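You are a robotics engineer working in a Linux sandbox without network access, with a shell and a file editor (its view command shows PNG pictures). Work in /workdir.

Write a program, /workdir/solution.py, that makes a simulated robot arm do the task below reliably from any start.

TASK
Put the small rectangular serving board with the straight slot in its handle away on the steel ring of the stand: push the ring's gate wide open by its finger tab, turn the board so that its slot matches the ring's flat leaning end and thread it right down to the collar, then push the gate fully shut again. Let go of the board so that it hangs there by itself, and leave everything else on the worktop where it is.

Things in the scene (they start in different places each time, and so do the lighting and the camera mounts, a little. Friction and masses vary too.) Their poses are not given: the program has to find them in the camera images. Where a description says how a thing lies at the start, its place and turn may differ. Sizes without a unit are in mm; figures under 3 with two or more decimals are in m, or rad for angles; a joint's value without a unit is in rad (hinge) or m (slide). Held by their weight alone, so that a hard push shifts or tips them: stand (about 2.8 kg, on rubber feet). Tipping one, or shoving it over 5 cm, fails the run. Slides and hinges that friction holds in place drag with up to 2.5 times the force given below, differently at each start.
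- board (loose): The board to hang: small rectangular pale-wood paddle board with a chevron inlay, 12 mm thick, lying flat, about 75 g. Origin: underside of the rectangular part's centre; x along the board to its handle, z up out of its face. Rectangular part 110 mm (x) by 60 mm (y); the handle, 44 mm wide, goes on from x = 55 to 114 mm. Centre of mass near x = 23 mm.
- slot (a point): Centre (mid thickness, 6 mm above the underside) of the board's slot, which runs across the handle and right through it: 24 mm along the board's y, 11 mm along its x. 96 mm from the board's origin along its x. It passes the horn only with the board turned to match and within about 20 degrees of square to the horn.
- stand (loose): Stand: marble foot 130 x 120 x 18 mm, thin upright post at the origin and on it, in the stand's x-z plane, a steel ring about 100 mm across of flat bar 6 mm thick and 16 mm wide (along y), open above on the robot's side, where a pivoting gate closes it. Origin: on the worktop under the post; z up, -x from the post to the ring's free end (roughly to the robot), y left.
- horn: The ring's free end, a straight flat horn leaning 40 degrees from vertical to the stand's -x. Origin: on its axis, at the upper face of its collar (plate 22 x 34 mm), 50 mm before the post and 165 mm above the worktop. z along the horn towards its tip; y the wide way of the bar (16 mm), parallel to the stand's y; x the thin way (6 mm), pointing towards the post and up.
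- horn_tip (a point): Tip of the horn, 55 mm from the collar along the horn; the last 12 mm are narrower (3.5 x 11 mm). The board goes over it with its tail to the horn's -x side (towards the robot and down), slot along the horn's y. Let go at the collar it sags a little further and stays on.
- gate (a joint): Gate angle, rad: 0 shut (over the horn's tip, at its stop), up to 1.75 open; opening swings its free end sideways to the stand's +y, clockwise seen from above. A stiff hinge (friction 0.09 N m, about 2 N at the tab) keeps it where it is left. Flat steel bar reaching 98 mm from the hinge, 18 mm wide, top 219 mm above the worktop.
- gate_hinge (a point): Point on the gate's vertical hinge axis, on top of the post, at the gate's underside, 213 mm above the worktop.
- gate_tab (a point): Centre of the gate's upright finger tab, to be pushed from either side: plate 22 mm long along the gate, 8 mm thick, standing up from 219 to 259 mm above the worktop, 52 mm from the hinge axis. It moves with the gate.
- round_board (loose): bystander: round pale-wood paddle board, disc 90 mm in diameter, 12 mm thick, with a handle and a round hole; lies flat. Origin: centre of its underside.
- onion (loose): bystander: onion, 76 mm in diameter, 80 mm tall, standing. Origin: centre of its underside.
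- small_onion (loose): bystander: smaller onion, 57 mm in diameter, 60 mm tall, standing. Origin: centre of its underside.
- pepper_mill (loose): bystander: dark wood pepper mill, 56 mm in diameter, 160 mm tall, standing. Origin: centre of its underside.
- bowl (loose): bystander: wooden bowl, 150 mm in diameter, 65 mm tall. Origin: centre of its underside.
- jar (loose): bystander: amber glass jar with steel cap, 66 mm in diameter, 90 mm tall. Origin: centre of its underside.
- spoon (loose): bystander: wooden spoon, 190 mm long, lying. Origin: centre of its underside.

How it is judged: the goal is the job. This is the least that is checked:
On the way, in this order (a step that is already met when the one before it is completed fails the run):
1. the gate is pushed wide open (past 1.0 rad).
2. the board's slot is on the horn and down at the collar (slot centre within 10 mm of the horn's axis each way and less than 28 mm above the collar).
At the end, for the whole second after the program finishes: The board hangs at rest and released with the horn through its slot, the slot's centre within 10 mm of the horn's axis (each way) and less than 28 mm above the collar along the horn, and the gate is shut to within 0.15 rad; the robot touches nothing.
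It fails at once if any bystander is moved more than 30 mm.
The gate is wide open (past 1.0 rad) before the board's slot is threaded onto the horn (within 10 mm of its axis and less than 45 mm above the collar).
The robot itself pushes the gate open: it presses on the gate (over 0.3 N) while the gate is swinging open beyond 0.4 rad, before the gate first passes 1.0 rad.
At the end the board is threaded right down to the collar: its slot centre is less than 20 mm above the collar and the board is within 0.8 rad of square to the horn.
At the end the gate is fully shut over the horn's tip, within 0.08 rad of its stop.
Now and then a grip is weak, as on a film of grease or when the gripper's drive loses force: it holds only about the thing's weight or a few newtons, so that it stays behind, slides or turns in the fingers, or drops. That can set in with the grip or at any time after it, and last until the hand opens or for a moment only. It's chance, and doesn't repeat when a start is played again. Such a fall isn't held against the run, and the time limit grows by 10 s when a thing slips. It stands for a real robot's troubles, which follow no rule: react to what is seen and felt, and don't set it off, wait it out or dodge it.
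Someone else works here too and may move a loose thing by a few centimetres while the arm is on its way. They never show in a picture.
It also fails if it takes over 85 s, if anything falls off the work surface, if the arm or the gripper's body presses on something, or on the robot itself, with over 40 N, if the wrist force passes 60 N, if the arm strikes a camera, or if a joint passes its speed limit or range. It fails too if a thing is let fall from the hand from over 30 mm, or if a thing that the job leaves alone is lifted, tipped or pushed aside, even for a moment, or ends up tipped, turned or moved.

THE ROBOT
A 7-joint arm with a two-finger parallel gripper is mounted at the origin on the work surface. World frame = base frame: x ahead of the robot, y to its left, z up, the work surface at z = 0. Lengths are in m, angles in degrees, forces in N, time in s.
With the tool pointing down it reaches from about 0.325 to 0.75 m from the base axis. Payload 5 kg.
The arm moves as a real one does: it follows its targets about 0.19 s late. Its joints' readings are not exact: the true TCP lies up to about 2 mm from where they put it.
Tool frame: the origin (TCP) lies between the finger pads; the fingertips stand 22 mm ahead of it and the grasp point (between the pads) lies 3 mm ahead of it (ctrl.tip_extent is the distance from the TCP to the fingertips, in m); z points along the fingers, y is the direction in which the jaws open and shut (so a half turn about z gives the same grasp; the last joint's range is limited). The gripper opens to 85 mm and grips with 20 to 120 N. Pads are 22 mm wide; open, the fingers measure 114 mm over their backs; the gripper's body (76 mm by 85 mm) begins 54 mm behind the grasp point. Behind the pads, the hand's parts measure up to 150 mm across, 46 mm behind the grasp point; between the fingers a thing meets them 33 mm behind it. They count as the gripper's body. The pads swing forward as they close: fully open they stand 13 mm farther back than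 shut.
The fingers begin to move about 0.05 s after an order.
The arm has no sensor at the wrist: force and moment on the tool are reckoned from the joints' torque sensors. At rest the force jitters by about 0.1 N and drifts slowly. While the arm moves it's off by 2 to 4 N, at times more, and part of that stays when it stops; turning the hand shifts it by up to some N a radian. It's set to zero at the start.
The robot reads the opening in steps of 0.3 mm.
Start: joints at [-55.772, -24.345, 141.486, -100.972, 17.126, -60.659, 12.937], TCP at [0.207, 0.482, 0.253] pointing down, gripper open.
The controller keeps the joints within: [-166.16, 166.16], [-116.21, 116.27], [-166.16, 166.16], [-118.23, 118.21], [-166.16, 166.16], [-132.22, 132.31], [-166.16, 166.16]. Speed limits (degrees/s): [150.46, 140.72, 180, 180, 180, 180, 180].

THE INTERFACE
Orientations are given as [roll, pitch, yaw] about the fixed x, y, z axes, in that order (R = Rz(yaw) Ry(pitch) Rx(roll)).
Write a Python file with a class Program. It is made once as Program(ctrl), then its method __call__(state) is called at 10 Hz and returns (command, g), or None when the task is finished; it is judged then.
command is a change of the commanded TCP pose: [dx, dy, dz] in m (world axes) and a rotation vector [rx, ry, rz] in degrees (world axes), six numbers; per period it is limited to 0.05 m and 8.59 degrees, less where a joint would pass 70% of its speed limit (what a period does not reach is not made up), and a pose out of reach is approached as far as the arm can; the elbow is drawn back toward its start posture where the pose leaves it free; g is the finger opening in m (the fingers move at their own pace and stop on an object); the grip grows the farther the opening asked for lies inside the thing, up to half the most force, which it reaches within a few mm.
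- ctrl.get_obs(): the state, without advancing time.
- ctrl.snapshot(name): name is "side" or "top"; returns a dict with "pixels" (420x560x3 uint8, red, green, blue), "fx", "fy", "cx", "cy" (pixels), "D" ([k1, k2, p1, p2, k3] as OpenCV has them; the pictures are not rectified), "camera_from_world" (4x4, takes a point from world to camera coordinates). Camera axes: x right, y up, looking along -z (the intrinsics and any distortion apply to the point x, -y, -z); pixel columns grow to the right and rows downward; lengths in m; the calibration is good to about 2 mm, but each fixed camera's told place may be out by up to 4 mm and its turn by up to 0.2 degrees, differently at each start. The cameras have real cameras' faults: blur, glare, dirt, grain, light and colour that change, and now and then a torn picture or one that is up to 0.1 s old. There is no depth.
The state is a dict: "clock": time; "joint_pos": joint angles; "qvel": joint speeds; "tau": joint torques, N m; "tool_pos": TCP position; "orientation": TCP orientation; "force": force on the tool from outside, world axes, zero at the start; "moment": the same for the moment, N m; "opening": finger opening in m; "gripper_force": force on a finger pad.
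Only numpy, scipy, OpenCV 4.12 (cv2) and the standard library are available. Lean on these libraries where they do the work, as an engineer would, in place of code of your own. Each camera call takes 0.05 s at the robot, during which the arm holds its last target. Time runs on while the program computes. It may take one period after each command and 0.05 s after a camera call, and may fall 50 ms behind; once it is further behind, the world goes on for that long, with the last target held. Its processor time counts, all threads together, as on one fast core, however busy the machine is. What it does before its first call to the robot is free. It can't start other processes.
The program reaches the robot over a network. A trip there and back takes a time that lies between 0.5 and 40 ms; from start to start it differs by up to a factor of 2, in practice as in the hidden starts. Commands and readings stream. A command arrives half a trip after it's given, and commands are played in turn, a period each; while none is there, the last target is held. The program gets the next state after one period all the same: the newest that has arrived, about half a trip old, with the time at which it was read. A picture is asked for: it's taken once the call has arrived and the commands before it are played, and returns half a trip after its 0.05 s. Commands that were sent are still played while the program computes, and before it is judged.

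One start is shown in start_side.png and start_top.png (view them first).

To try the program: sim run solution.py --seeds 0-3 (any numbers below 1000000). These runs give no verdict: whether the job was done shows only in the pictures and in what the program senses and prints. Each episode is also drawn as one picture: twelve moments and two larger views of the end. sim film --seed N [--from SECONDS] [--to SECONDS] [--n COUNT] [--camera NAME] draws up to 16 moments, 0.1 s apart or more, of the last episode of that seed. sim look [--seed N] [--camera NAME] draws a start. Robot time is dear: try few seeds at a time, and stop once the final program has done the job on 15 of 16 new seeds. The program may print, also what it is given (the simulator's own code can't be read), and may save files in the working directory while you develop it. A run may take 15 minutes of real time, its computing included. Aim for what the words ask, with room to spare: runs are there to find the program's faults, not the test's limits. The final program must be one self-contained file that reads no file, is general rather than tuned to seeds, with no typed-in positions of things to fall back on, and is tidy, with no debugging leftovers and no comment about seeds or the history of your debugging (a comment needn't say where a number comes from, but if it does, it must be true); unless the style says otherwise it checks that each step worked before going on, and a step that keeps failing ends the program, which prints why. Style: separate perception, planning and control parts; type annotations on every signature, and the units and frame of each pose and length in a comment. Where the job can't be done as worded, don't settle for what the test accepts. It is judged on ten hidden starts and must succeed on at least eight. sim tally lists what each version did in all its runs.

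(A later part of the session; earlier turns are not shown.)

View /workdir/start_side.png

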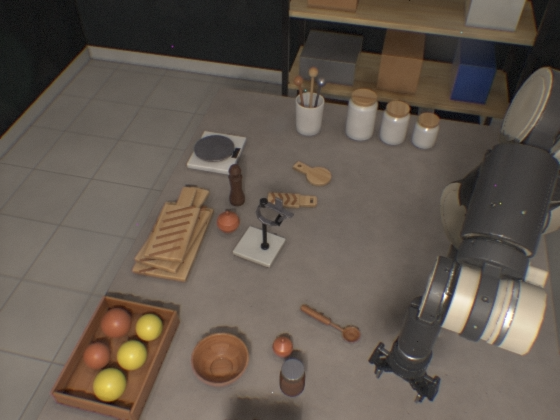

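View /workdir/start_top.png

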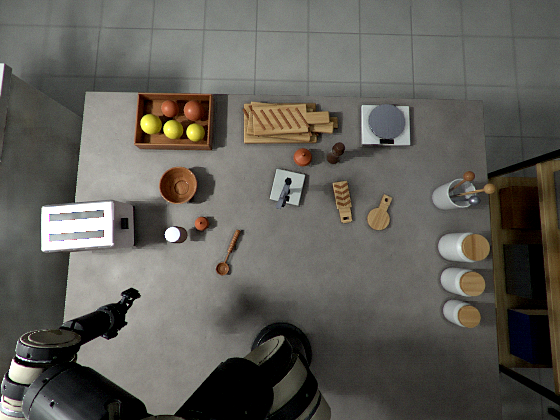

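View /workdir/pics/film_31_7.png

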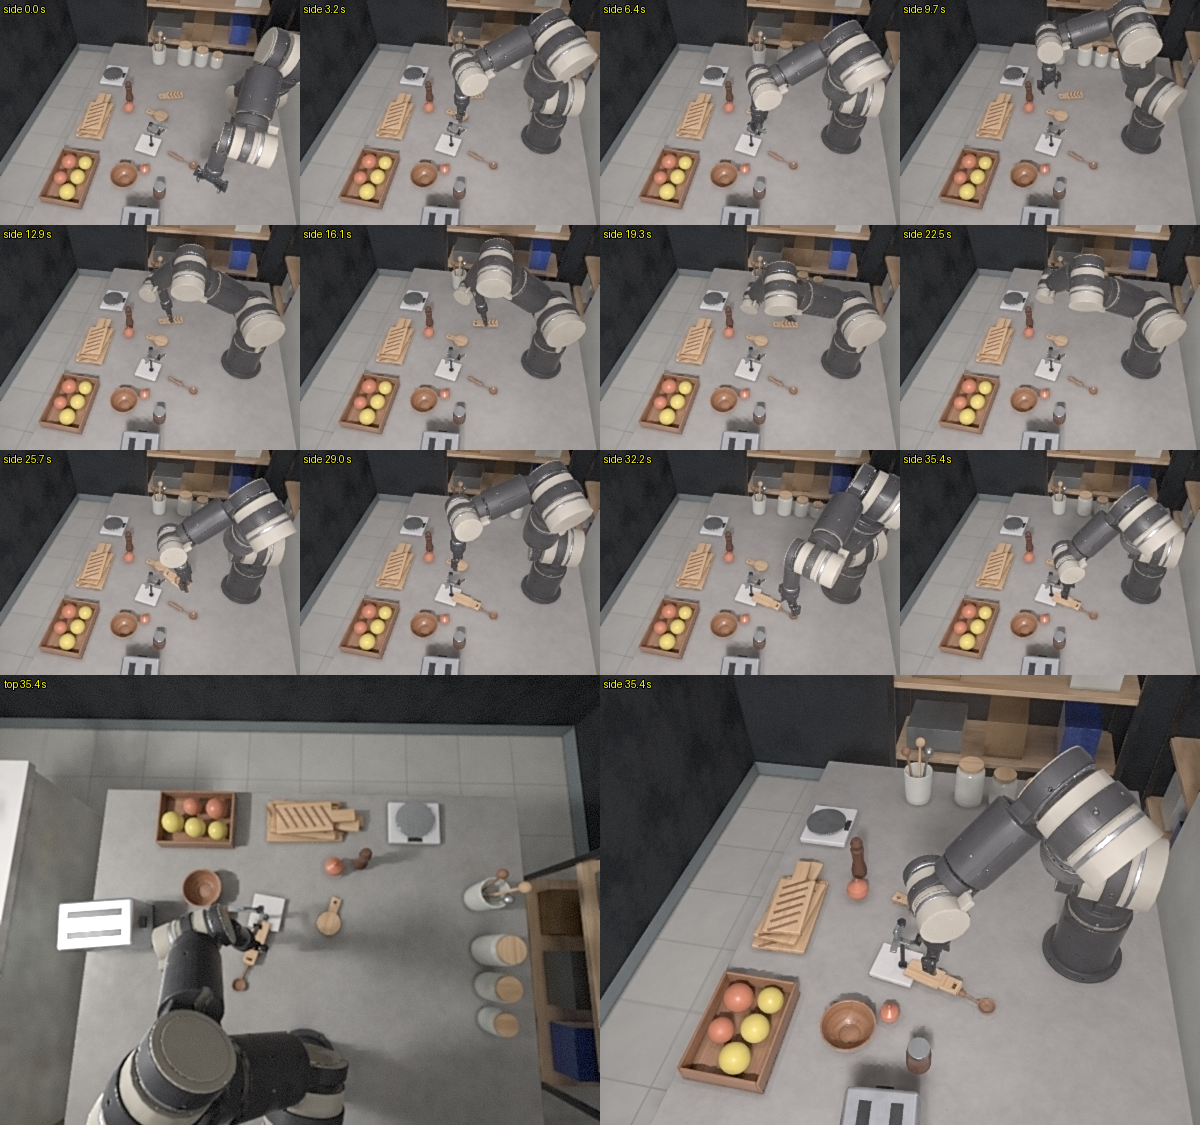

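```bash
cd /workdir && PYTHONPATH=dev python3 - <<'E'
from ed import *
rep('''TURNING_GRIPS = [Grip(BOARD_CENTRE, np.radians(lean), flipped)
                 for lean in (0, 15, -15, 30, -30) for flipped in (False, True)]''',
'''TURNING_GRIPS = [Grip(BOARD_CENTRE + shift, np.radians(lean), flipped)
                 for shift in (0, 0.02, -0.03) for lean in (0, 15, -15, 30, -30) for flipped in (False, True)]''')
rep('''CARRY_LIFT = 0.04  #''','''HOVER_HEIGHT = 0.12  # TCP height at which the side camera sees under the hand, m
CARRY_LIFT = 0.04  #''')
rep('''    HOVER_HEIGHT = 0.12  # TCP height at which the side camera sees under the hand\n''','')
between('    def __init__(self, obstacles: Obstacles, stand: Array)','    def staging(','''    def __init__(self, obstacles: Obstacles, stand: Array) -> None:
        self.obstacles, self.stand = obstacles, stand

    def stand_gap(self, points: Array, upwards: bool = False) -> Array:
        """Distance (m) of world points from the stand; with `upwards`, also on their way straight up."""
        local = transform(inv(self.stand), points)
        return np.min([np.linalg.norm(local - np.clip(local, np.multiply(low, (1, 1, not upwards)), high), axis=-1)
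                       for low, high in self.STAND], 0)

    def gap(self, points: Array, radii: Array, upwards: bool = False) -> Array:
        """Least gap (m) between each set of spheres, with world centres (n, m, 3), and anything else."""
        return (np.minimum(self.obstacles.distance(points), self.stand_gap(points, upwards)) - radii).min(1)

    def clearance(self, frames: Array, spheres: Array, upwards: bool = False) -> Array:
        """The same for spheres that are fixed in a frame, at each of its poses (n, 4, 4)."""
        centres = spheres[:, :3] @ frames[:, :3, :3].swapaxes(1, 2) + frames[:, None, :3, 3]
        return self.gap(centres, spheres[:, 3], upwards)

    def rate(self, tools: Array, bearings: Array = np.zeros(1), upwards: bool = True) -> tuple[Array, Array, Array]:
        """Strain (rad), clearance (m) and last joint's angle at TCP poses (n, 4, 4) swung round the base.

        The results run through the poses for each of `bearings` in turn.
        """
        q = (settled_joints(tools) + np.outer(bearings, np.eye(7)[0])[:, None]).reshape(-1, 7)
        _, jacobian, joints = forward(q)
        forearm = joints[:, None, 4] - np.linspace(0, LINKS[4, 2], 5)[:, None] * jacobian[:, None, 3:, 4]
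        hand_gap = self.clearance(swung(tools, bearings), self.HAND, upwards)
        return strain(q), np.minimum(hand_gap, self.gap(forearm, self.FOREARM_RADII)), q[:, 6]

    def hover(self, board: Array) -> Array:
        """TCP pose over the board, or else beside it, to which the hand can come straight down."""
        flip = np.pi * (abs(path_coordinates(board @ POINT_DOWN)[5]) > 2.4)
        over = board @ pose(BOARD_CENTRE, 0, HOVER_HEIGHT, yaw=flip)
        shifts = [(0, 0)] + [(d * np.cos(a), d * np.sin(a)) for d in (0.03, 0.06, 0.09) for a in np.arange(8) * np.pi / 4]
        tools = np.array([hand_down(pose(*shift) @ over) for shift in shifts])
        return tools[np.argmax(np.minimum(self.clearance(tools, self.HAND, True), 0.015))]

    def can_take(self, board: Array, grip: Grip, staged: bool) -> bool:
        """Whether the grasp is easy and roomy; a place chosen for it need only allow it."""
        (effort,), (gap,), _ = self.rate((board @ grip.tool())[None])
        if self.stand_gap(transform(board, self.BOARD[:, :3]), True).min() < self.BOARD[0, 3]:
            return False
        return bool(effort < 0.12 and gap > 0 if staged else effort < 0.02 and gap > 0.02)

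    def turning_grips(self, board: Array) -> list[Grip]:
        """Grasps near the centre of mass that are about as good as the best one."""
        tools = np.array([board @ grip.tool() for grip in TURNING_GRIPS])
        effort, gap, _ = self.rate(tools, upwards=False)
        lifted_gap = self.clearance(pose(z=CARRY_LIFT) @ tools, self.HAND)
        cost = (10 * effort + 50 * np.maximum(0.008 - np.minimum(gap, lifted_gap), 0)
                + [abs(grip.lean) + 25 * abs(grip.along - BOARD_CENTRE) for grip in TURNING_GRIPS])
        best = np.argmin(cost)
        if effort[best] > 0.2:
            raise TaskError("the board lies out of the arm's reach")
        if (self.stand_gap(transform(tools[best], self.HAND[:, :3])) - self.HAND[:, 3]).min() < -0.006:
            raise TaskError("the board lies too close to the stand for the hand to get at it")
        return [grip for grip, c in zip(TURNING_GRIPS, cost) if c < cost[best] + 0.3]

''')
rep("board_gap = self.clearance(spots, self.BOARD)","board_gap = self.clearance(spots, self.BOARD, True)")
between('        here = min(0.0, self.clearance','def path_coordinates','''        gaps = self.clearance(tools, self.HAND), self.clearance(tools @ inv(grip.tool()), self.BOARD * [1, 1, 1, 0.6]) + 0.01
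        return all(gap.min() >= min(0, gap[0] - 0.003) for gap in gaps)


''')
between('            twist = path_coordinates(self.board','            legs = [(hover','''            hover = PickPlanner(self.obstacles, self.stand).hover(self.board)
''')
rep("self.TRAVEL_HEIGHT - self.HOVER_HEIGHT","self.TRAVEL_HEIGHT - HOVER_HEIGHT")
rep("self.raised(self.HOVER_HEIGHT + 0.03)","self.raised(HOVER_HEIGHT + 0.03)")
rep('''            found_x = yield from self.centre(0)
            found_y = yield from self.centre(1)
            if not found_x and found_y:
                found_x = yield from self.centre(0)
            if not (found_x and found_y):
                break
''','''            if not arm.grips_firmly():
                break
            found_x = yield from self.centre(0)
            found_y = yield from self.centre(1)
            if not found_x and found_y:
                found_x = yield from self.centre(0)
            # A grip that weakens with the tip in the slot feels no walls, but lets the board follow the horn.
            if not (found_x and found_y) and arm.grips_firmly():
                break
''')
rep("while push < self.CONTACT and sign * (self.offset[axis] - start) < play + 0.005:","while push < self.CONTACT and sign * (self.offset[axis] - start) < play + 0.006 and arm.grips_firmly():")
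save()
E
OMP_NUM_THREADS=1 python3 dev/off.py; dev/go 7 dev/iC.py; tail -3 dev/last.txt
```

```text
0 [659.9  17.6 -16.8] [ 519.  -153.8  -77.9] 40 [[0, 0], [0, 0], [0, 0], [0, 0]] False [ 454.7 -174.5  -21. ] 0.0 False [0.    0.041 0.157] [0.912 0.053 0.219]
1 [543.9 271.2  15.3] [ 560.9 -236.  -126.9] 50 [[0, 0], [0, 0], [0, 0], [1, -3]] False [551.3  15.4  39. ] 0.0 False [ 0.     0.035 -0.25 ] [0.837 0.054 0.165]
2 [508.3   7.2 -14. ] [ 495.3 -274.3 -129.4] 55 [[7, -6], [10, -15], [12, -15], [14, -15]] False [ 426.6 -163.8  -21. ] 0.0 False [0.014 0.026 0.161] [0.927 0.063 0.169]
3 [491.4 192.6   2.5] [ 561.1 -286.1  120.6] 55 [[3, -3], [6, -9], [7, -12], [8, -15]] False [ 504.3 -281.5   81. ] 0.0 False [ 0.     0.047 -0.759] [0.766 0.058 0.163]
4 [623.5 201.6 -14.1] [ 523.7 -206.8  126.5] 30 [[0, 0], [0, 0], [1, 0], [0, -3]] False [ 513.6 -189.9   90. ] 0.0 False [ 0.     0.079 -1.22 ] [0.784 0.047 0.161]
5 [580.1  62.   -7.3] [ 546.6 -113.1  -21.8] 50 [[0, 0], [2, 0], [3, -3], [5, -3]] False [ 414.2 -106.   -27. ] 0.26 False [0.    0.035 0.248] [0.807 0.054 0.107]
6 [504.4 170.   -3.8] [498.6 -29.1 -26.3] 55 [[1, -3], [5, -6], [6, -9], [5, -15]] False [427.2 -17.6 -15. ] 0.26 False [0.    0.042 0.255] [0.859 0.056 0.134]
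7 [524.5 162.5  -8.9] [ 445.7 -289.3   18.2] 55 [[0, 0], [2, -3], [3, -3], [4, -6]] False [ 341.6 -269.3   12. ] 0.26 False [ 0.     0.046 -0.332] [0.638 0.06  0.256]
8 [606.2 210.6   9.7] [ 537.9 -163.4  -30.9] 40 [[0, 0], [0, 0], [1, -3], [3, 0]] False [ 472.1 -121.6  -27. ] 0.0 False [0.    0.046 0.296] [1.146 0.052 0.103]
9 [692.3 193.   10.2] [472.6 -72.4  59.9] 30 [[0, 0], [0, 0], [0, 0], [0, 0]] True [468.  -71.2  66. ] 0.0 False [ 0.     0.04  -0.663] [0.818 0.048 0.163]
10 [623.4 143.  -11.5] [ 501.8 -294.9   44.9] 40 [[0, 0], [0, 0], [0, 0], [0, 0]] True [ 476.5 -300.4   42. ] 0.0 False [ 0.     0.058 -0.654] [0.83  0.051 0.163]
11 [577.3 185.2 -15.7] [594.2 -25.7 -73. ] 40 [[0, 0], [1, 0], [0, -3], [1, -3]] False [521.4 -13.8 -39. ] 0.0 False [0.    0.051 0.588] [0.793 0.052 0.223]
seed 7: ran (55.54 s, 3.63 s of it while the program computed)
  peaks (forces smoothed over 0.04 s; joint_speed as a share of its limit): {'wrist_N': 18.86, 'joint_speed': 0.58}
      3.8       find_stand [524.6 162.5  -8.8]
      5.0   8.0 swing_gate 1.2311608507297933 [-104  -44  127  -85   36  -69  117]
     11.5       find_board [ 445.6 -289.2   18.9] 0.83
      8.8  11.5 hover_over_board  [-165  -39  154 -102   23  -44  -40]
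     11.5       staging [ 341.6 -269.3   12. ] Grip(along=0.023, lean=np.float64(0.2617993877991494), flipped=False)
     11.5  14.5 grasp True [-163  -59  155  -90   22  -51  -35]
     18.2       find_board [ 340.4 -268.9   12.9] 0.84
     17.3  18.2 hover_over_board  [-164  -35  151 -112   28  -47  -42]
     18.2  21.5 grasp True [-159  -78  153  -85   17  -78  -25]
     25.0       find_stand [524.6 162.5  -8.8]
     25.0       find_raised_board [ 0.8  0.8 -0.6] 0.5
     25.0       measure_grip [ 1.6 -0.1 -2.5]
    plan 55 [[0.0, 0.0], [2.0, -3.0], [2.0, -6.0], [4.0, -6.0]]
     25.0 INJECT
     25.7 END INJECT
    The board slipped out of the fingers.
     28.3       find_stand [524.8 162.1  -8.6]
     28.3       find_raised_board None
     28.3       find_hung_board None
     28.3       find_board [ 741.2 -165.9  105.4] 0.47
     30.7       find_stand [524.4 164.2  -8.4]
     30.7       find_board [ 552.  -106.8  168.1] 0.43
     30.7       find_board [555.2 -92.  150.1] 0.48
     28.3  30.7 survey_again  [-57 -18 142 -95  12 -71  20]
     25.9  30.7 check_board False [-57 -18 142 -95  12 -71  20]
     34.8       find_board [ 553.2 -102.8  149.2] 0.48
     30.7  34.8 hover_over_board  [-142  -44  148  -97   30  -48    4]
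     34.8       staging [ 450.5 -224.5   48. ] Grip(along=-0.006999999999999999, lean=np.float64(0.0), flipped=True)
    The grip does not hold.
     34.8  38.0 grasp False [-148  -53  157  -97   32  -37    3]
     38.9       find_board [ 552.2 -103.   148.3] 0.48
     38.0  38.9 hover_over_board  [-143  -43  150  -97   28  -47    6]
     38.9       staging [ 450.5 -224.5   48. ] Grip(along=-0.006999999999999999, lean=np.float64(0.0), flipped=True)
    The grip does not hold.
     38.9  42.0 grasp False [-148  -53  158  -97   31  -36    4]
     42.9       find_board [ 552.6 -103.4  148. ] 0.48
     42.0  42.9 hover_over_board  [-144  -43  151  -97   27  -47    7]
     42.9       staging [ 450.5 -224.5   48. ] Grip(along=-0.006999999999999999, lean=np.float64(0.0), flipped=True)
    The grip does not hold.
     42.9  46.1 grasp False [-149  -52  158  -97   30  -36    4]
     47.0       find_board [ 552.1 -102.1  148.4] 0.48
     46.1  47.0 hover_over_board  [-144  -43  152  -97   26  -47    8]
     47.0       staging [ 450.5 -224.5   48. ] Grip(along=-0.006999999999999999, lean=np.float64(0.0), flipped=True)
    The grip does not hold.
     47.0  50.1 grasp False [-149  -52  158  -97   30  -36    5]
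     51.0       find_board [ 552.7 -102.7  148.3] 0.48
     50.1  51.0 hover_over_board  [-144  -42  152  -97   26  -47    8]
     51.0       staging [ 450.5 -224.5   48. ] Grip(along=-0.006999999999999999, lean=np.float64(0.0), flipped=True)
    The grip does not hold.
     51.0  54.2 grasp False [-149  -52  159  -97   29  -36    5]
    Stopped: the board could not be taken in the grip needed to hang it.
    log 26892
1 run
    log 26892
seed 7 drawn, picture: /workdir/pics/film_32_7.png
1 run
```

```bash
cd /workdir && cp dev/runs/26892.pkl dev/drop1.pkl && python3 - <<'E'
import pickle,cv2,numpy as np
L=pickle.load(open('dev/drop1.pkl','rb'))['looks'];print([l[0] for l in L])
im=[cv2.resize(L[i][1][130:380,170:420] if i!=7 else L[i][1][70:320,150:400],None,fx=2,fy=2,interpolation=cv2.INTER_CUBIC) for i in(6,7,8)]
cv2.imwrite('dev/z.png',np.hstack(im)[...,::-1])
E
sim tally | tail -3
```

View /workdir/dev/z.png

```text
['  0.0', '  0.0', '  3.8', ' 11.5', ' 18.2', ' 25.0', ' 28.3', ' 28.3', ' 30.7', ' 30.7', ' 34.8', ' 38.9', ' 42.9', ' 47.0', ' 51.0']
version 12, dev/dbg.py: 1 runs, on seeds 7; peak wrist force 24 N, highest fall 43 mm, largest shift of a thing to be left alone 1 mm
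version 13, dev/dbg.py: 1 runs, on seeds 7; peak wrist force 19 N, highest fall 43 mm, largest shift of a thing to be left alone 0 mm
The program as it stands hasn't run.
```

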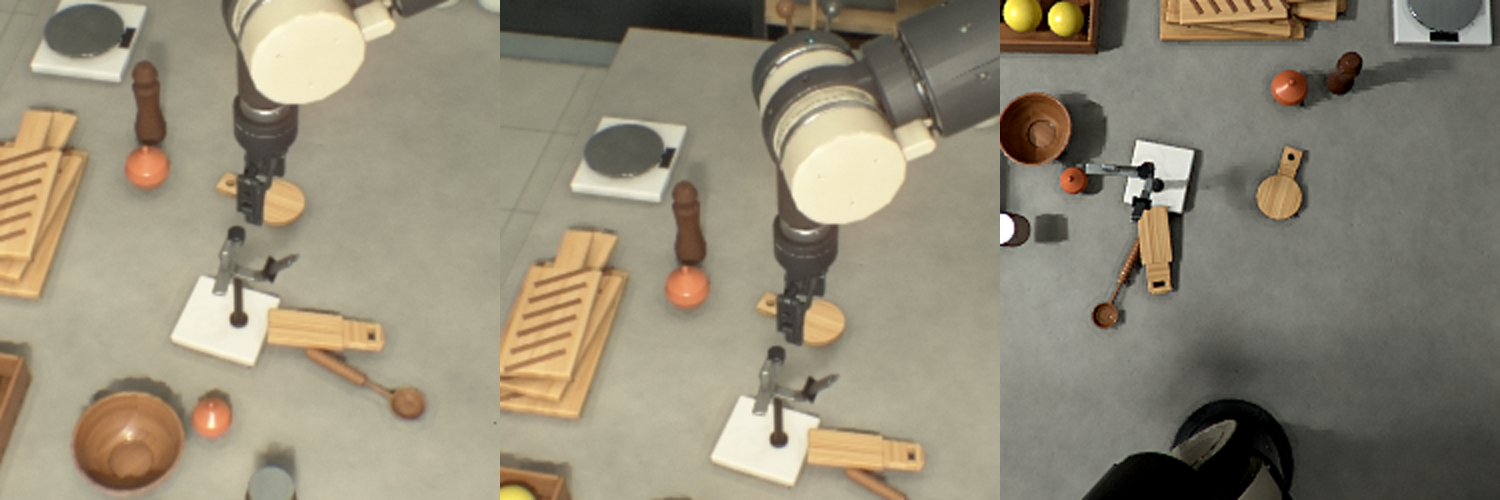

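```bash
cd /workdir && PYTHONPATH=dev python3 - <<'E'
from ed import *
rep('''    def __init__(self, shots: list[dict], blur: float, bias: Array) -> None:
        """`blur` in pixels; `bias` (m, world) is added to the camera's told place."""
''','''    def __init__(self, name: str, shots: list[dict], blur: float, bias: Array) -> None:
        """`blur` in pixels; `bias` (m, world) is added to the camera's told place."""
        self.name = name
''')
rep('''View(shots, 0.8, self.side_bias) if camera == "side" else View(shots, 0.55, np.zeros(3))''','''View(camera, shots, *((0.8, self.side_bias) if camera == "side" else (0.55, np.zeros(3))))''')
rep('''                 centre: Array, span: Array) -> tuple[Array, float]:
    """Best match of a flat thing at height z, given a template per yaw and channel.

    Returns its pose on the worktop and its mean correlation.
    """''','''                 centre: Array, span: Array, mixes: Sequence[Sequence[float]] = ((1,),)) -> tuple[Array, float]:
    """Best match of a flat thing at height z, given a template per yaw and channel.

    Returns its pose on the worktop and its score: the best of the `mixes` of the channels' correlations.
    """''')
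rep('''        scores = np.mean([cv2.matchTemplate(*pair, cv2.TM_CCOEFF_NORMED) for pair in zip(pictures, patterns)], axis=0)
        _, score, _, (column, row) = cv2.minMaxLoc(scores)
''','''        correlations = [cv2.matchTemplate(*pair, cv2.TM_CCOEFF_NORMED) for pair in zip(pictures, patterns)]
        _, score, _, (column, row) = cv2.minMaxLoc(np.tensordot(mixes, correlations, 1).max(0))
''')
rep('''        self.board, self.hand = board_mesh(), hand_mesh()
''','''        self.bystanders: dict[str, Array] = {}  # per camera, the pixels of other wooden things at the start
        self.board_fell = False  # it may then lie anywhere, and with its plain side up
        self.board, self.hand = board_mesh(), hand_mesh()
''')
rep("self.find_board(view, rough, [stand_part])","self.find_board(view, rough, stand_part)")
rep('''        obstacles = Obstacles(top, side''','''        for view in views:
            wood = (view.warmth() > 0.15) & ~ndimage.binary_dilation(view.silhouette((self.board, board)), iterations=4)
            self.bystanders.setdefault(view.name, ndimage.binary_dilation(wood))
        obstacles = Obstacles(top, side''')
between('    def find_board(self','    def find_round_board','''    def find_board(self, view: View, near: Array | None, stand: Part, *occluders: Part) -> tuple[Array, float]:
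        """The pose of the board lying on the worktop or the stand's foot, and its score in the picture."""
        hidden = view.silhouette(stand, *occluders)
        rough, score = self.search_board(view, near, hidden)
        spine = transform(inv(stand[1]) @ rough, corners([(x, 0) for x in (-50, 23, 109)], 0))
        on_foot = np.all(np.abs(spine[:, :2] - FOOT_CENTRE) < FOOT_SPAN + 0.005, axis=1)
        sight = view.eye - rough[:3, 3]
        rough = pose(*sight / sight[2] * FOOT_HEIGHT * max(on_foot[1], on_foot.any() / 2)) @ rough
        return refine_on_worktop(view, self.board, rough, hidden), score

    def search_board(self, view: View, near: Array | None, hidden: Array) -> tuple[Array, float]:
        """The rough pose at which the worktop looks most like the board, and the score there."""
        centre, span, templates = REACH_CENTRE, REACH_SPAN, self.board_templates
        if near is not None:
            centre, span = (near @ pose(self.TEMPLATE_ORIGIN))[:2, 3], self.NEARBY
            templates = {yaw: t for yaw, t in templates.items() if abs(wrap(yaw - yaw_of(near))) < 0.8}
        mixes = [(0.5, 0.5)]  # of its shape and its inlay
        if self.board_fell:
            hidden, mixes = hidden | self.bystanders[view.name], [*mixes, (0.75, 0)]
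        channels = [self.woodiness(view, hidden), np.clip(detail(view.brightness()), -0.2, 0.2) * ~hidden]
        rough, score = search_plane(view, channels, BOARD_THICKNESS, templates, centre, span, mixes)
        return rough @ pose(-self.TEMPLATE_ORIGIN), score

''')
rep('''HORN = pose(''','''FOOT_CENTRE = np.array([0.020, 0.0])  # of the stand's foot, along the stand's x and y
FOOT_SPAN = np.array([0.065, 0.060])  # its half size
FOOT_HEIGHT = 0.018
HORN = pose(''')
rep("[view.brightness()], 0.018,","[view.brightness()], FOOT_HEIGHT,")
rep("self.board, [self.hand_part(), self.stand_part()])","self.board, self.stand_part(), self.hand_part())")
rep('''        found, score = self.eyes.find_board(self.eyes.look(), None, [self.hand_part(), self.stand_part()])''',
'''        self.eyes.board_fell = True
        found, score = self.eyes.find_board(self.eyes.look(), None, self.stand_part(), self.hand_part())''')
rep("    APPROACH_JAWS = 0.078  #","    APPROACH_JAWS = 0.080  #")
save()
E
cat > dev/dropoff.py <<'E'
import sys,pickle;sys.path.insert(0,'/workdir')
from solution import *
np.set_printoptions(precision=1,suppress=True)
L=pickle.load(open('/workdir/dev/drop1.pkl','rb'))['looks']
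class C:
    def snapshot(s,n):l=L[s.i[n]];return dict(l[2],pixels=l[1])
c=C();c.i=dict(top=0,side=1);e=Perception(c);st,b,o=e.survey(0.);e.board_fell=True
f=lambda T:np.r_[T[:3,3]*1e3,np.degrees(yaw_of(T))]
c.i=dict(side=7);r=e.find_board(e.look(),None,(stand_mesh(1.48),st),(e.hand,L[7][4]));print(f(r[0]),r[1])
c.i=dict(top=8,side=9)
for n in c.i:x=e.find_board(e.look(n),None,(stand_mesh(1.48),st));print(n,f(x[0]),x[1])
P=PickPlanner(o,st);print(f(P.hover(r[0])),P.turning_grips(r[0]));s=P.staging(r[0],P.turning_grips(r[0]),choose_grip(st));print(f(s[0]),s[1])
E
python3 dev/dropoff.py
```

```text
[ 427.9  160.9    9.  -176.8] 0.701049193739891
top [ 427.8  160.8    9.  -171.6] 0.692961573600769
side [ 427.8  161.1    9.  -176.9] 0.6996962875127792
Traceback (most recent call last):
  File "/workdir/dev/dropoff.py", line 12, in <module>
    P=PickPlanner(o,st);print(f(P.hover(r[0])),P.turning_grips(r[0]));s=P.staging(r[0],P.turning_grips(r[0]),choose_grip(st));print(f(s[0]),s[1])
                                               ~~~~~~~~~~~~~~~^^^^^^
  File "/workdir/solution.py", line 799, in turning_grips
    raise TaskError("the board lies too close to the stand for the hand to get at it")
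solution.TaskError: the board lies too close to the stand for the hand to get at it
```

```bash
cd /workdir && sed -i '$d' dev/dropoff.py && cat >> dev/dropoff.py <<'E'
P=PickPlanner(o,st);print(f(P.hover(r[0])));b=r[0]
T=np.array([b@g.tool() for g in TURNING_GRIPS]);ef,gp,_=P.rate(T,upwards=False)
for g,t,x,y in zip(TURNING_GRIPS,T,ef,gp):
    if g.flipped:print(round(g.along,3),round(g.lean,2),round(x,2),round(y*1e3),(P.stand_gap(transform(t,P.HAND[:,:3]))-P.HAND[:,3])*1e3,np.degrees(settled_joints(t[None])[0]).round())
s=P.staging(r[0],P.turning_grips(r[0]),choose_grip(st));print(f(s[0]),s[1])
E
python3 dev/dropoff.py 2>&1 | cut -c1-250
```

```text
[ 427.9  160.9    9.  -176.8] 0.701049193739891
top [ 427.8  160.8    9.  -171.6] 0.692961573600769
side [ 427.8  161.1    9.  -176.9] 0.6996962875127792
[341.3 223.3 129.    2.3]
0.023 0.0 0.14 -16 [ 70.   71.5  46.4  52.3  53.7  55.7 -11.9 -16.2 -16.2 -14.8  10.1  67.5] [-108.  -41.  162. -124.   37.  -20.   19.]
0.023 0.26 0.42 -15 [ 73.6  80.5  55.9  56.   62.8  62.6  13.9  21.7  32.1  42.5  57.3 101.4] [ -96.  -40.  166. -140.   48.    7.   23.]
0.023 -0.26 0.0 -44 [ 66.9  63.7  39.   49.3  46.3  51.1 -27.1 -44.  -44.  -40.  -19.   25.3] [-120.  -48.  163. -105.   33.  -45.   17.]
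0.023 0.52 0.93 -16 [ 76.9  87.2  69.6  59.4  70.3  74.   41.   57.2  77.2  97.2 113.4 151.7] [ -90.  -47.  186. -151.   67.   38.   30.]
0.023 -0.52 0.0 -47 [ 63.9  55.7  39.9  46.3  38.6  39.4 -19.  -44.  -44.  -44.  -47.1   7.3] [-129.  -58.  165.  -85.   32.  -68.   16.]
0.043 0.0 0.2 -14 [89.5 89.  58.4 72.1 72.3 64.6  6.3  3.7  3.7  4.5 20.8 72.3] [-106.  -40.  162. -127.   39.  -18.   19.]
0.043 0.26 0.48 -11 [ 93.1  92.8  70.3  75.7  81.4  74.4  33.2  41.7  52.   62.5  75.3 115.1] [ -94.  -39.  169. -143.   51.   10.   24.]
0.043 -0.26 0.0 -44 [ 86.3  82.   47.5  68.9  64.3  56.4 -17.7 -33.9 -44.  -40.   -2.7  27.9] [-118.  -46.  163. -109.   35.  -43.   17.]
0.043 0.52 0.98 -9 [ 96.4  98.8  85.   79.1  89.3  87.4  60.3  77.2  97.2 117.2 133.2 169.8] [ -89.  -47.  192. -153.   72.   41.   31.]
0.043 -0.52 0.0 -55 [ 83.3  73.8  43.9  65.9  56.1  51.1 -19.  -44.  -44.  -44.  -55.   -2.2] [-128.  -56.  166.  -89.   33.  -65.   16.]
-0.007 0.0 0.05 -44 [ 40.8  44.5  37.   23.2  28.4  43.6 -27.9 -44.  -44.  -35.1   3.9  53.9] [-111.  -43.  161. -119.   34.  -24.   19.]
-0.007 0.26 0.34 -13 [ 44.5  53.3  40.2  27.1  36.6  51.8 -13.3  -8.1   2.2  12.6  31.9  83.2] [ -99.  -42.  163. -136.   44.    3.   21.]
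-0.007 -0.26 0.0 -44 [ 37.8  37.8  36.7  20.5  23.3  37.7 -27.1 -44.  -44.  -40.  -32.7  25.2] [-123.  -50.  163.  -99.   31.  -49.   17.]
-0.007 0.52 0.85 -8 [ 47.9  60.5  50.5  30.5  43.2  59.1  13.1  27.3  47.2  67.2  83.9 125.4] [ -92.  -48.  178. -148.   59.   34.   28.]
-0.007 -0.52 0.0 -44 [ 35.   30.5  35.9  17.9  17.9  31.6 -19.  -44.  -44.  -44.  -19.8  26.6] [-132.  -61.  165.  -78.   31.  -72.   17.]
Traceback (most recent call last):
  File "/workdir/dev/dropoff.py", line 16, in <module>
    s=P.staging(r[0],P.turning_grips(r[0]),choose_grip(st));print(f(s[0]),s[1])
                     ~~~~~~~~~~~~~~~^^^^^^
  File "/workdir/solution.py", line 799, in turning_grips
    raise TaskError("the board lies too close to the stand for the hand to get at it")
solution.TaskError: the board lies too close to the stand for the hand to get at it
```

```bash
cd /workdir && dev/go 10 dev/iC.py; tail -3 dev/last.txt
```

```text
seed 10: stopped at 27.70 s: the force at the wrist passed 60 N (27.7 s, 2.35 s of it while the program computed)
  peaks (forces smoothed over 0.04 s; joint_speed as a share of its limit): {'wrist_N': 71.55, 'joint_speed': 0.55}
      4.2       find_stand [622.8 143.8 -11.5]
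      5.4   8.4 swing_gate 1.2691931566223502 [-122  -53  136  -62   35  -78  121]
     12.3       find_board [ 501.9 -294.9   45.7] 0.82
      9.2  12.3 hover_over_board  [-165  -44  154  -93   24  -49  -66]
     12.3  15.4 grasp True [-152  -75  149  -77    8  -66  -42]
     18.9       find_stand [623.  143.2 -11.1]
     18.9       find_raised_board [-4.2  3.5 -3.6] -1.8
     18.9       measure_grip [-5.7  1.1 -4.5]
    plan 40 [[0.0, 0.0], [0.0, 0.0], [0.0, 0.0], [0.0, 0.0]]
     18.9 INJECT
     19.7 END INJECT
    The board slipped out of the fingers.
     22.6       find_stand [622.7 144.6 -11.2]
     22.6       find_raised_board None
     22.6       find_hung_board None
     22.6       find_board [449.8 248.8 122. ] 0.71
     19.9  22.6 check_board False [-116  -36  137  -75   24  -78   32]
     26.3       find_board [449.9 248.  121.8] 0.68
     22.6  26.3 hover_over_board  [-104  -32  162 -110   15  -40  -72]
     26.3       staging [ 402.2 -258.6   54. ] Grip(along=0.023, lean=np.float64(0.0), flipped=False)
1 run
     26.3       staging [ 402.2 -258.6   54. ] Grip(along=0.023, lean=np.float64(0.0), flipped=False)
seed 10 drawn, picture: /workdir/pics/film_33_10.png
1 run
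```

```bash
cd /workdir && sim film --seed 10 --from 19 --to 27.7 --n 12
```

View /workdir/pics/film_33_10.png

```text
picture: /workdir/pics/part_0_10.png
```

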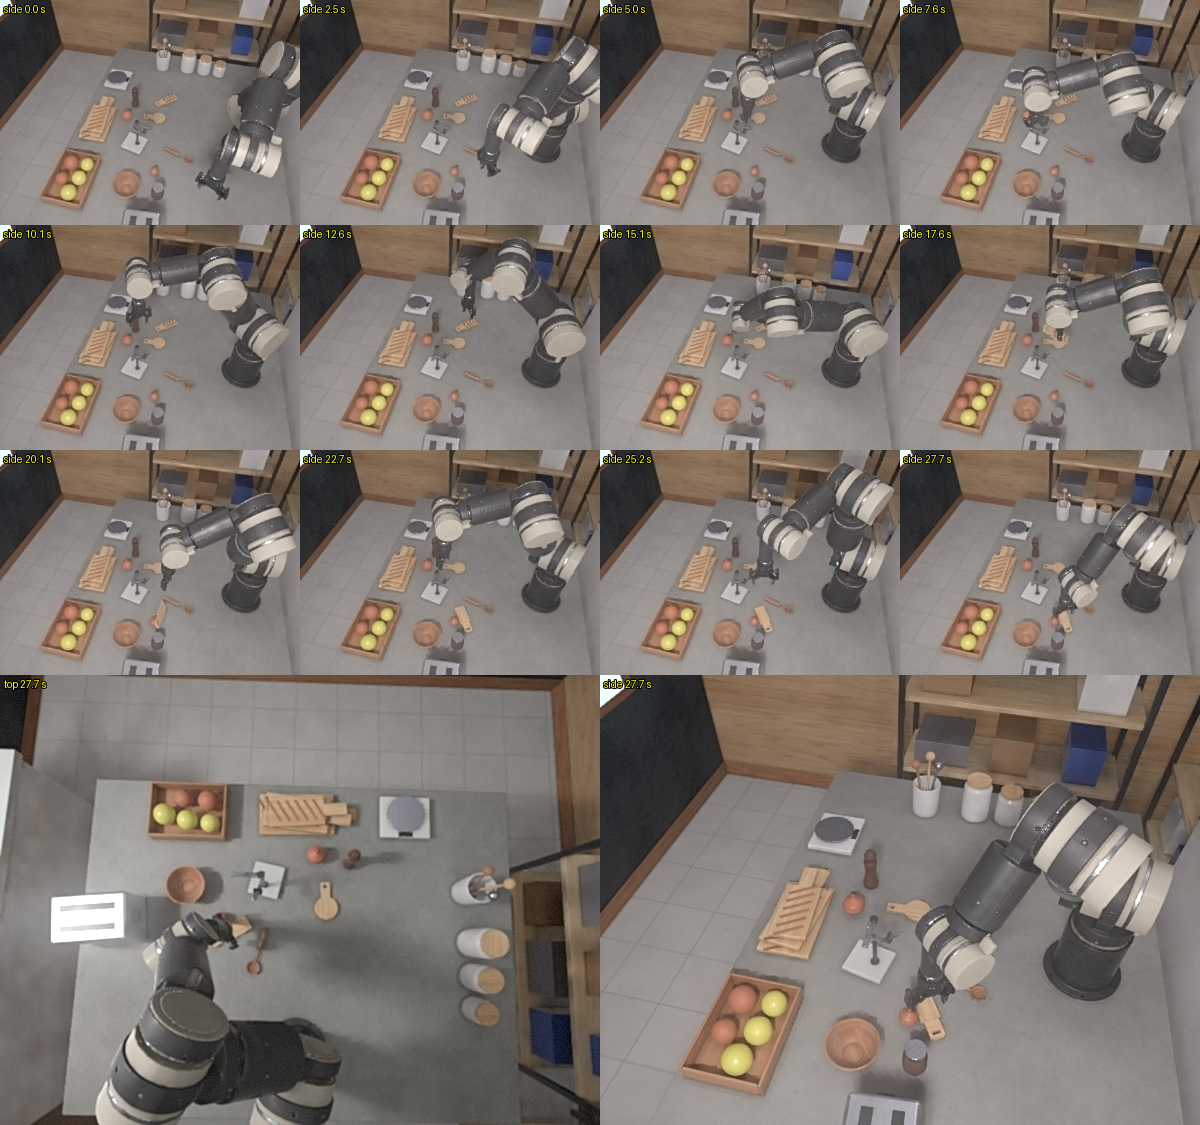

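```bash
cd /workdir && cp dev/runs/45182.pkl dev/drop2.pkl && cat > dev/dropoff2.py <<'E'
import sys,pickle;sys.path.insert(0,'/workdir')
from solution import *
np.set_printoptions(precision=1,suppress=True,linewidth=200)
L=pickle.load(open('/workdir/dev/drop2.pkl','rb'))['looks'];print([l[0] for l in L])
class C:
    def snapshot(s,n):l=L[s.i[n]];return dict(l[2],pixels=l[1])
c=C();c.i=dict(top=0,side=1);e=Perception(c);st,b,o=e.survey(0.);e.board_fell=True
f=lambda T:np.r_[T[:3,3]*1e3,np.degrees(yaw_of(T))]
c.i=dict(side=len(L)-1);v=e.look();r=e.find_board(v,None,(stand_mesh(1.48),st),(e.hand,L[-1][4]));print(f(r[0]),r[1])
P=PickPlanner(o,st);print(f(P.hover(r[0])));b=r[0]
T=np.array([b@g.tool() for g in TURNING_GRIPS]);ef,gp,_=P.rate(T,upwards=False)
for g,t,x,y in zip(TURNING_GRIPS,T,ef,gp):
    if not g.flipped:print(round(g.along,3),round(g.lean,2),round(x,2),round(y*1e3))
print(P.turning_grips(b))
k=5;im=cv2.resize(v.image.astype('u1'),None,fx=k,fy=k,interpolation=cv2.INTER_CUBIC)
cv2.polylines(im,[((v.project(transform(b,corners(BOARD_OUTLINE,12)))+.5)*k).astype('i4')],True,(0,255,0))
for z in(0,3):
  for p in np.argwhere(o.field[z]<=0):cv2.circle(im,tuple(((v.project(o.origin+np.array([p[1],p[0],z])*.01)+.5)*k).astype(int).tolist()),2,(0,0,255) if z else (255,255,0),-1)
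cv2.imwrite('/workdir/dev/z.png',im[250*k:400*k,220*k:400*k,::-1])
E
python3 dev/dropoff2.py
```

View /workdir/dev/z.png

```text
['  0.0', '  0.0', '  4.2', ' 12.3', ' 18.9']
[ 521.4 -448.1    0.   -27. ] 0.75
[ 541.9 -458.6  120.   -26.9]
0.023 0.0 0.3 210
0.023 0.26 0.43 207
0.023 -0.26 0.24 222
0.023 0.52 0.52 165
0.023 -0.52 0.31 226
0.043 0.0 0.32 207
0.043 0.26 0.52 211
0.043 -0.26 0.25 217
0.043 0.52 0.52 161
0.043 -0.52 0.3 221
-0.007 0.0 0.27 215
-0.007 0.26 0.37 205
-0.007 -0.26 0.23 228
-0.007 0.52 0.52 175
-0.007 -0.52 0.36 221
Traceback (most recent call last):
  File "/workdir/dev/dropoff2.py", line 14, in <module>
    print(P.turning_grips(b))
          ~~~~~~~~~~~~~~~^^^
  File "/workdir/solution.py", line 797, in turning_grips
    raise TaskError("the board lies out of the arm's reach")
solution.TaskError: the board lies out of the arm's reach
```

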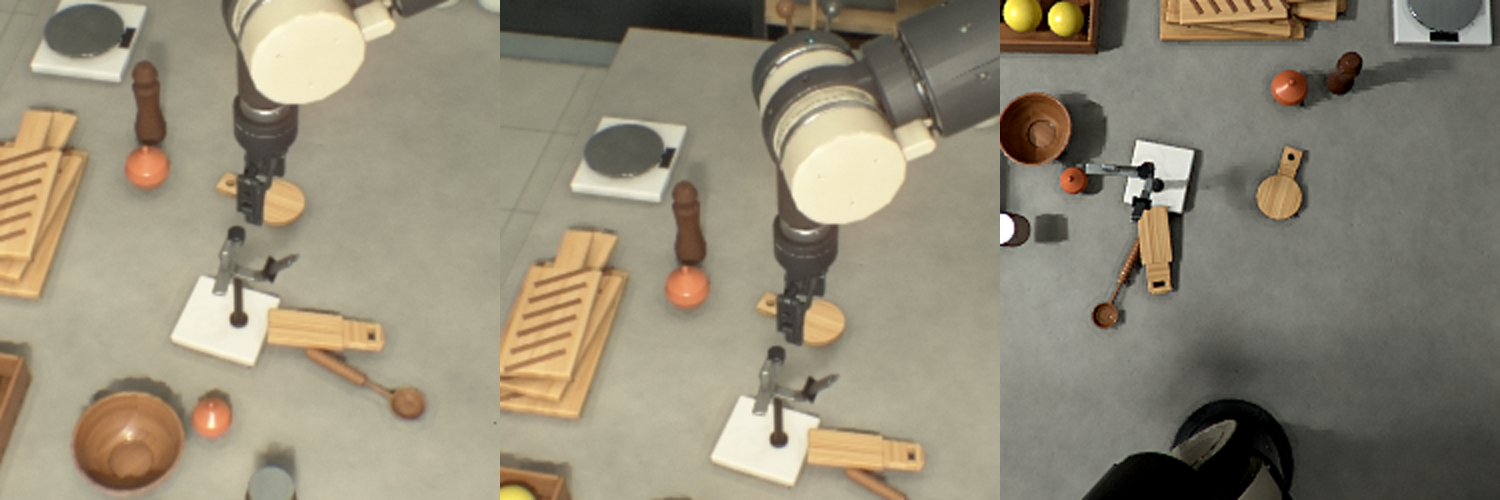

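```bash
cd /workdir && PYTHONPATH=dev python3 - <<'E'
from ed import *
rep('''    pictures = [view.sample(channel.astype(np.float32), grid) for channel in channels]
''','''    grain = 0.005 * (np.indices(grid.shape[:2]).sum(0) % 2).astype(np.float32)  # keeps blank areas from correlating
    pictures = [view.sample(channel.astype(np.float32), grid) + grain for channel in channels]
''')
save()
E
sed -i 's/;b=r\[0\]/;b=pose(.45,.248,yaw=np.radians(122))/; s/^print(P.turning_grips(b))//' dev/dropoff2.py; python3 dev/dropoff2.py
```

View /workdir/dev/z.png

```text
['  0.0', '  0.0', '  4.2', ' 12.3', ' 18.9']
[ 396.4 -201.3    0.    56.3] 0.650075152516365
[ 409.1 -182.2  120.    56.4]
0.023 0.0 0.0 -23
0.023 0.26 0.0 -29
0.023 -0.26 0.0 -17
0.023 0.52 0.0 -22
0.023 -0.52 0.09 -27
0.043 0.0 0.0 -29
0.043 0.26 0.0 -21
0.043 -0.26 0.0 -26
0.043 0.52 0.0 -17
0.043 -0.52 0.1 -21
-0.007 0.0 0.0 -8
-0.007 0.26 0.0 -11
-0.007 -0.26 0.0 -4
-0.007 0.52 0.0 -26
-0.007 -0.52 0.08 -29
```

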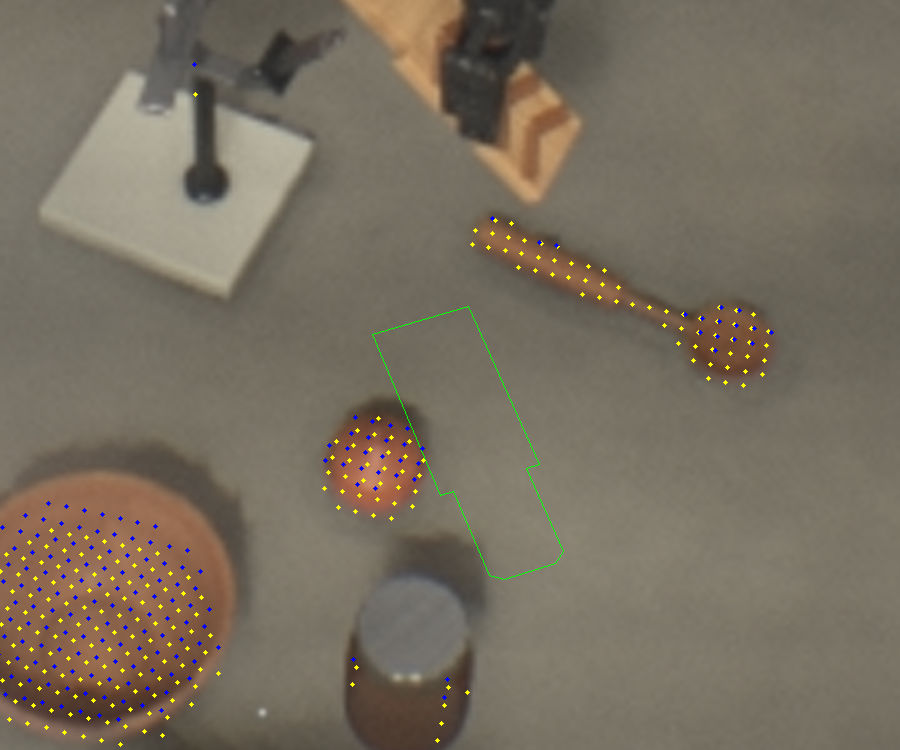

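```bash
cd /workdir && PYTHONPATH=dev python3 - <<'E'
from ed import *
rep("for shift in (0, 0.02, -0.03) for","for shift in (0, 0.02, -0.03, -0.055) for")
rep("10 * effort + 50 * np.maximum(0.008 - np.minimum(gap, lifted_gap), 0)","10 * effort + 200 * np.maximum(0.008 - np.minimum(gap, lifted_gap), 0)")
rep('''        if (self.stand_gap(transform(tools[best], self.HAND[:, :3])) - self.HAND[:, 3]).min() < -0.006:
            raise TaskError("the board lies too close to the stand for the hand to get at it")''',
'''        if gap[best] < -0.008:
            raise TaskError("the board lies too close to other things for the hand to get at it")''')
rep('''        rough, _ = max((self.search_board(view, None, view.silhouette(stand_part)) for view in views),
                       key=lambda match: match[1])
''','''        masked = [(view, view.silhouette(stand_part)) for view in views]
        rough = max((self.search_board(view, None, hidden)[0] for view, hidden in masked),
                    key=lambda guess: sum(self.search_board(view, guess, hidden)[1] for view, hidden in masked))
''')
rep('''        self.eyes.board_fell = True
        found, score = self.eyes.find_board(self.eyes.look(), None, self.stand_part(), self.hand_part())
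        if score > self.eyes.SURE_SCORE:
            self.board = found
        else:
            yield from self.survey_again()
        return False
''','''        if not self.eyes.board_fell:
            self.board, score = self.eyes.find_board(self.eyes.look(), None, self.stand_part(), self.hand_part())
            self.eyes.board_fell = score < self.eyes.SURE_SCORE
        if self.eyes.board_fell:
            yield from self.survey_again()
        return False
''')
rep("self.board_fell = False  # it may then lie anywhere, and with its plain side up","self.board_fell = False  # out of sight or onto its face, so that its inlay cannot be relied on")
save()
E
cat >> dev/off.py <<'E'
E
python3 - <<'E'
s=open('/workdir/dev/off.py').read()
s=s.replace("    H=cv2.applyColorMap","    print('   gaps',[round(1e3*P.rate((pose(dx,dy)@b@TURNING_GRIPS[0].tool())[None],upwards=False)[1][0]) for dx,dy in((0,0),(.025,0),(-.025,0),(0,.025),(0,-.025))],sc)\n    H=cv2.applyColorMap")
open('/workdir/dev/off.py','w').write(s)
E
OMP_NUM_THREADS=1 python3 dev/off.py;  dev/go 10 dev/iC.py; tail -3 dev/last.txt
```

```text
0 [659.9  17.6 -16.8] [ 519.  -153.8  -77.9] 40 [[0, 0], [0, 0], [0, 0], [0, 0]] False [ 454.7 -174.5  -21. ] 0.0 False [0.    0.041 0.157] [1.002 0.05  0.216]
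   gaps [47, 22, 72, 52, 48] [0.8, 0.83, 0.82, 0.87, 0.86, 0.82, 0.87, 0.82, 0.87, 0.95]
1 [543.9 271.2  15.3] [ 560.9 -236.  -126.9] 50 [[0, 0], [0, 0], [0, 0], [1, -3]] False [551.3  15.4  39. ] 0.0 False [ 0.     0.035 -0.25 ] [0.91  0.052 0.157]
   gaps [43, 51, 42, 20, 65] [0.83, 0.74, 0.76, 0.75, 0.74, 0.76, 0.75, 0.76, 0.75, 0.96]
2 [508.3   7.2 -14. ] [ 495.3 -274.3 -129.4] 55 [[7, -6], [10, -15], [12, -15], [14, -15]] False [ 426.6 -163.8  -21. ] 0.0 False [0.014 0.026 0.161] [0.963 0.055 0.158]
   gaps [23, 37, 19, 46, 3] [0.77, 0.82, 0.78, 0.85, 0.82, 0.78, 0.85, 0.78, 0.85, 0.82, 0.76]
3 [491.4 192.6   2.5] [ 561.1 -286.1  120.6] 55 [[3, -3], [6, -9], [7, -12], [8, -15]] False [ 504.3 -281.5   81. ] 0.0 False [ 0.     0.047 -0.759] [0.774 0.056 0.159]
   gaps [117, 102, 114, 94, 131] [0.82, 0.81, 0.8, 0.87, 0.85, 0.8, 0.87, 0.8, 0.87, 0.96]
4 [623.5 201.6 -14.1] [ 523.7 -206.8  126.5] 30 [[0, 0], [0, 0], [1, 0], [0, -3]] False [ 513.6 -189.9   90. ] 0.0 False [ 0.     0.079 -1.22 ] [0.932 0.048 0.161]
   gaps [94, 84, 108, 76, 115] [0.75, 0.78, 0.8, 0.83, 0.85, 0.8, 0.83, 0.8, 0.83, 0.77, 0.78]
5 [580.1  62.   -7.3] [ 546.6 -113.1  -21.8] 50 [[0, 0], [2, 0], [3, -3], [5, -3]] False [ 414.2 -106.   -27. ] 0.26 False [0.    0.035 0.248] [0.995 0.053 0.1  ]
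   gaps [65, 61, 67, 41, 70] [0.79, 0.74, 0.77, 0.49, 0.5, 0.45, 0.49, 0.77, 0.49, 0.96]
6 [504.4 170.   -3.8] [498.6 -29.1 -26.3] 55 [[1, -3], [5, -6], [6, -9], [5, -15]] False [427.2 -17.6 -15. ] 0.26 False [0.    0.042 0.255] [0.972 0.056 0.129]
   gaps [84, 80, 89, 62, 105] [0.78, 0.79, 0.75, 0.75, 0.74, 0.75, 0.75, 0.75, 0.75, 0.94]
7 [524.5 162.5  -8.9] [ 445.7 -289.3   18.2] 55 [[0, 0], [2, -3], [3, -3], [4, -6]] False [ 341.6 -269.3   12. ] 0.26 False [ 0.     0.046 -0.332] [0.785 0.055 0.159]
   gaps [99, 91, 109, 78, 119] [0.83, 0.79, 0.79, 0.87, 0.83, 0.79, 0.87, 0.79, 0.87, 0.96]
8 [606.2 210.6   9.7] [ 537.9 -163.4  -30.9] 40 [[0, 0], [0, 0], [1, -3], [3, 0]] False [ 472.1 -121.6  -27. ] 0.0 False [0.    0.046 0.296] [1.113 0.051 0.103]
   gaps [29, 39, 22, 49, 8] [0.84, 0.69, 0.68, 0.75, 0.74, 0.68, 0.75, 0.68, 0.75, 0.95]
9 [692.3 193.   10.2] [472.6 -72.4  59.9] 30 [[0, 0], [0, 0], [0, 0], [0, 0]] True [468.  -71.2  66. ] 0.0 False [ 0.     0.04  -0.663] [0.933 0.047 0.158]
   gaps [135, 121, 135, 111, 131] [0.76, 0.74, 0.75, 0.82, 0.81, 0.75, 0.82, 0.75, 0.82, 0.9]
10 [623.4 143.  -11.5] [ 501.8 -294.9   44.9] 40 [[0, 0], [0, 0], [0, 0], [0, 0]] True [ 476.5 -300.4   42. ] 0.0 False [ 0.     0.058 -0.654] [0.927 0.049 0.157]
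   gaps [94, 89, 104, 71, 116] [0.81, 0.79, 0.8, 0.85, 0.83, 0.8, 0.85, 0.8, 0.85, 0.96]
11 [577.3 185.2 -15.7] [594.2 -25.7 -73. ] 40 [[0, 0], [1, 0], [0, -3], [1, -3]] False [521.4 -13.8 -39. ] 0.0 False [0.    0.051 0.588] [0.905 0.05  0.155]
   gaps [19, 1, 41, 36, 11] [0.79, 0.53, 0.52, 0.67, 0.67, 0.52, 0.67, 0.52, 0.67, 0.77, 0.93]
seed 10: ran (72.56 s, 4.42 s of it while the program computed)
  peaks (forces smoothed over 0.04 s; joint_speed as a share of its limit): {'wrist_N': 47.03, 'joint_speed': 0.66}
      4.2       find_stand [622.8 143.8 -11.6]
      5.4   8.4 swing_gate 1.277423130813986 [-122  -53  136  -61   35  -78  122]
     12.3       find_board [ 501.7 -294.8   45.5] 0.82
      9.2  12.3 hover_over_board  [-165  -44  154  -93   24  -49  -66]
     12.3  15.5 grasp True [-152  -75  149  -76    8  -66  -42]
     19.0       find_stand [622.7 144.3 -10.5]
     19.0       find_raised_board [-4.   3.4 -3.4] -1.7
     19.0       measure_grip [-5.4  1.  -4.4]
    plan 40 [[0.0, 0.0], [0.0, 0.0], [0.0, 0.0], [0.0, 0.0]]
     19.0 INJECT
     19.7 END INJECT
    The board slipped out of the fingers.
     22.6       find_stand [622.6 144.4 -11. ]
     22.6       find_raised_board None
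     22.6       find_hung_board None
     22.6       find_board [ 482.4  274.  -108.1] 0.49
     25.0       find_stand [621.9 147.9 -11.2]
     25.0       find_board [465.1 224.2  79. ] 0.69
     25.0       find_board [465.1 228.1  71.9] 0.66
     22.6  25.0 survey_again  [-65 -17 153 -93   8 -72  24]
     19.9  25.0 check_board False [-65 -17 153 -93   8 -72  24]
     28.5       find_board [461.7 212.   75.4] 0.64
     25.0  28.5 hover_over_board  [-105  -36  156 -106   21  -42  -40]
     28.5  31.6 grasp True [-104  -72  155  -74   14  -77  -24]
     34.7       find_stand [621.9 145.5 -10.5]
     34.7       find_raised_board None
     34.7       measure_grip None
    The board has moved in the fingers.
     34.7       staging [486.6  30.3  -9. ] Grip(along=-0.008, lean=0.0, flipped=False)
     34.7  40.6 lay_board_down  [-128  -46  158 -115   38  -26   10]
     41.5       find_board [479.8  39.4  -9. ] 0.7
     40.6  41.5 hover_over_board  [-124  -38  147 -110   31  -41   14]
     41.5  44.6 grasp True [-149  -73  161  -59   35  -90   15]
     47.2       find_stand [621.7 146.3 -11.1]
     47.2       find_raised_board [ 1.7  0.8 -0.4] -2.1
     47.2       measure_grip [ 0.  -2.6 -2. ]
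    plan 40 [[0.0, 0.0], [0.0, 0.0], [0.0, 0.0], [0.0, 0.0]]
     53.1       centre 0 True [1. 0.]
     55.7       centre 1 True [ 1.  -1.1]
     47.2  58.3 THREAD True [ 1.  -1.1] peak 8.0 [-110  -37  151 -108   25  -42   38]
     61.1       find_stand [621.6 146.6 -10.6]
     61.1       find_raised_board [10.2  5.  -2.2] -23.1
     61.1       find_hung_board -0.1
     58.8  61.1 check_board True [-119  -33  144  -76   19  -77   37]
     63.5       find_stand [621.5 146.9 -11. ]
     64.7  67.7 swing_gate 1.3637966313399374 [-124  -30  160  -88   11  -65   44]
     61.1  71.2 shut_gate  [-116  -29  147  -81   16  -74   40]
    Done: the board hangs at the collar and the gate is shut.
    log 45182
1 run
    log 45182
seed 10 drawn, picture: /workdir/pics/film_34_10.png
1 run
```

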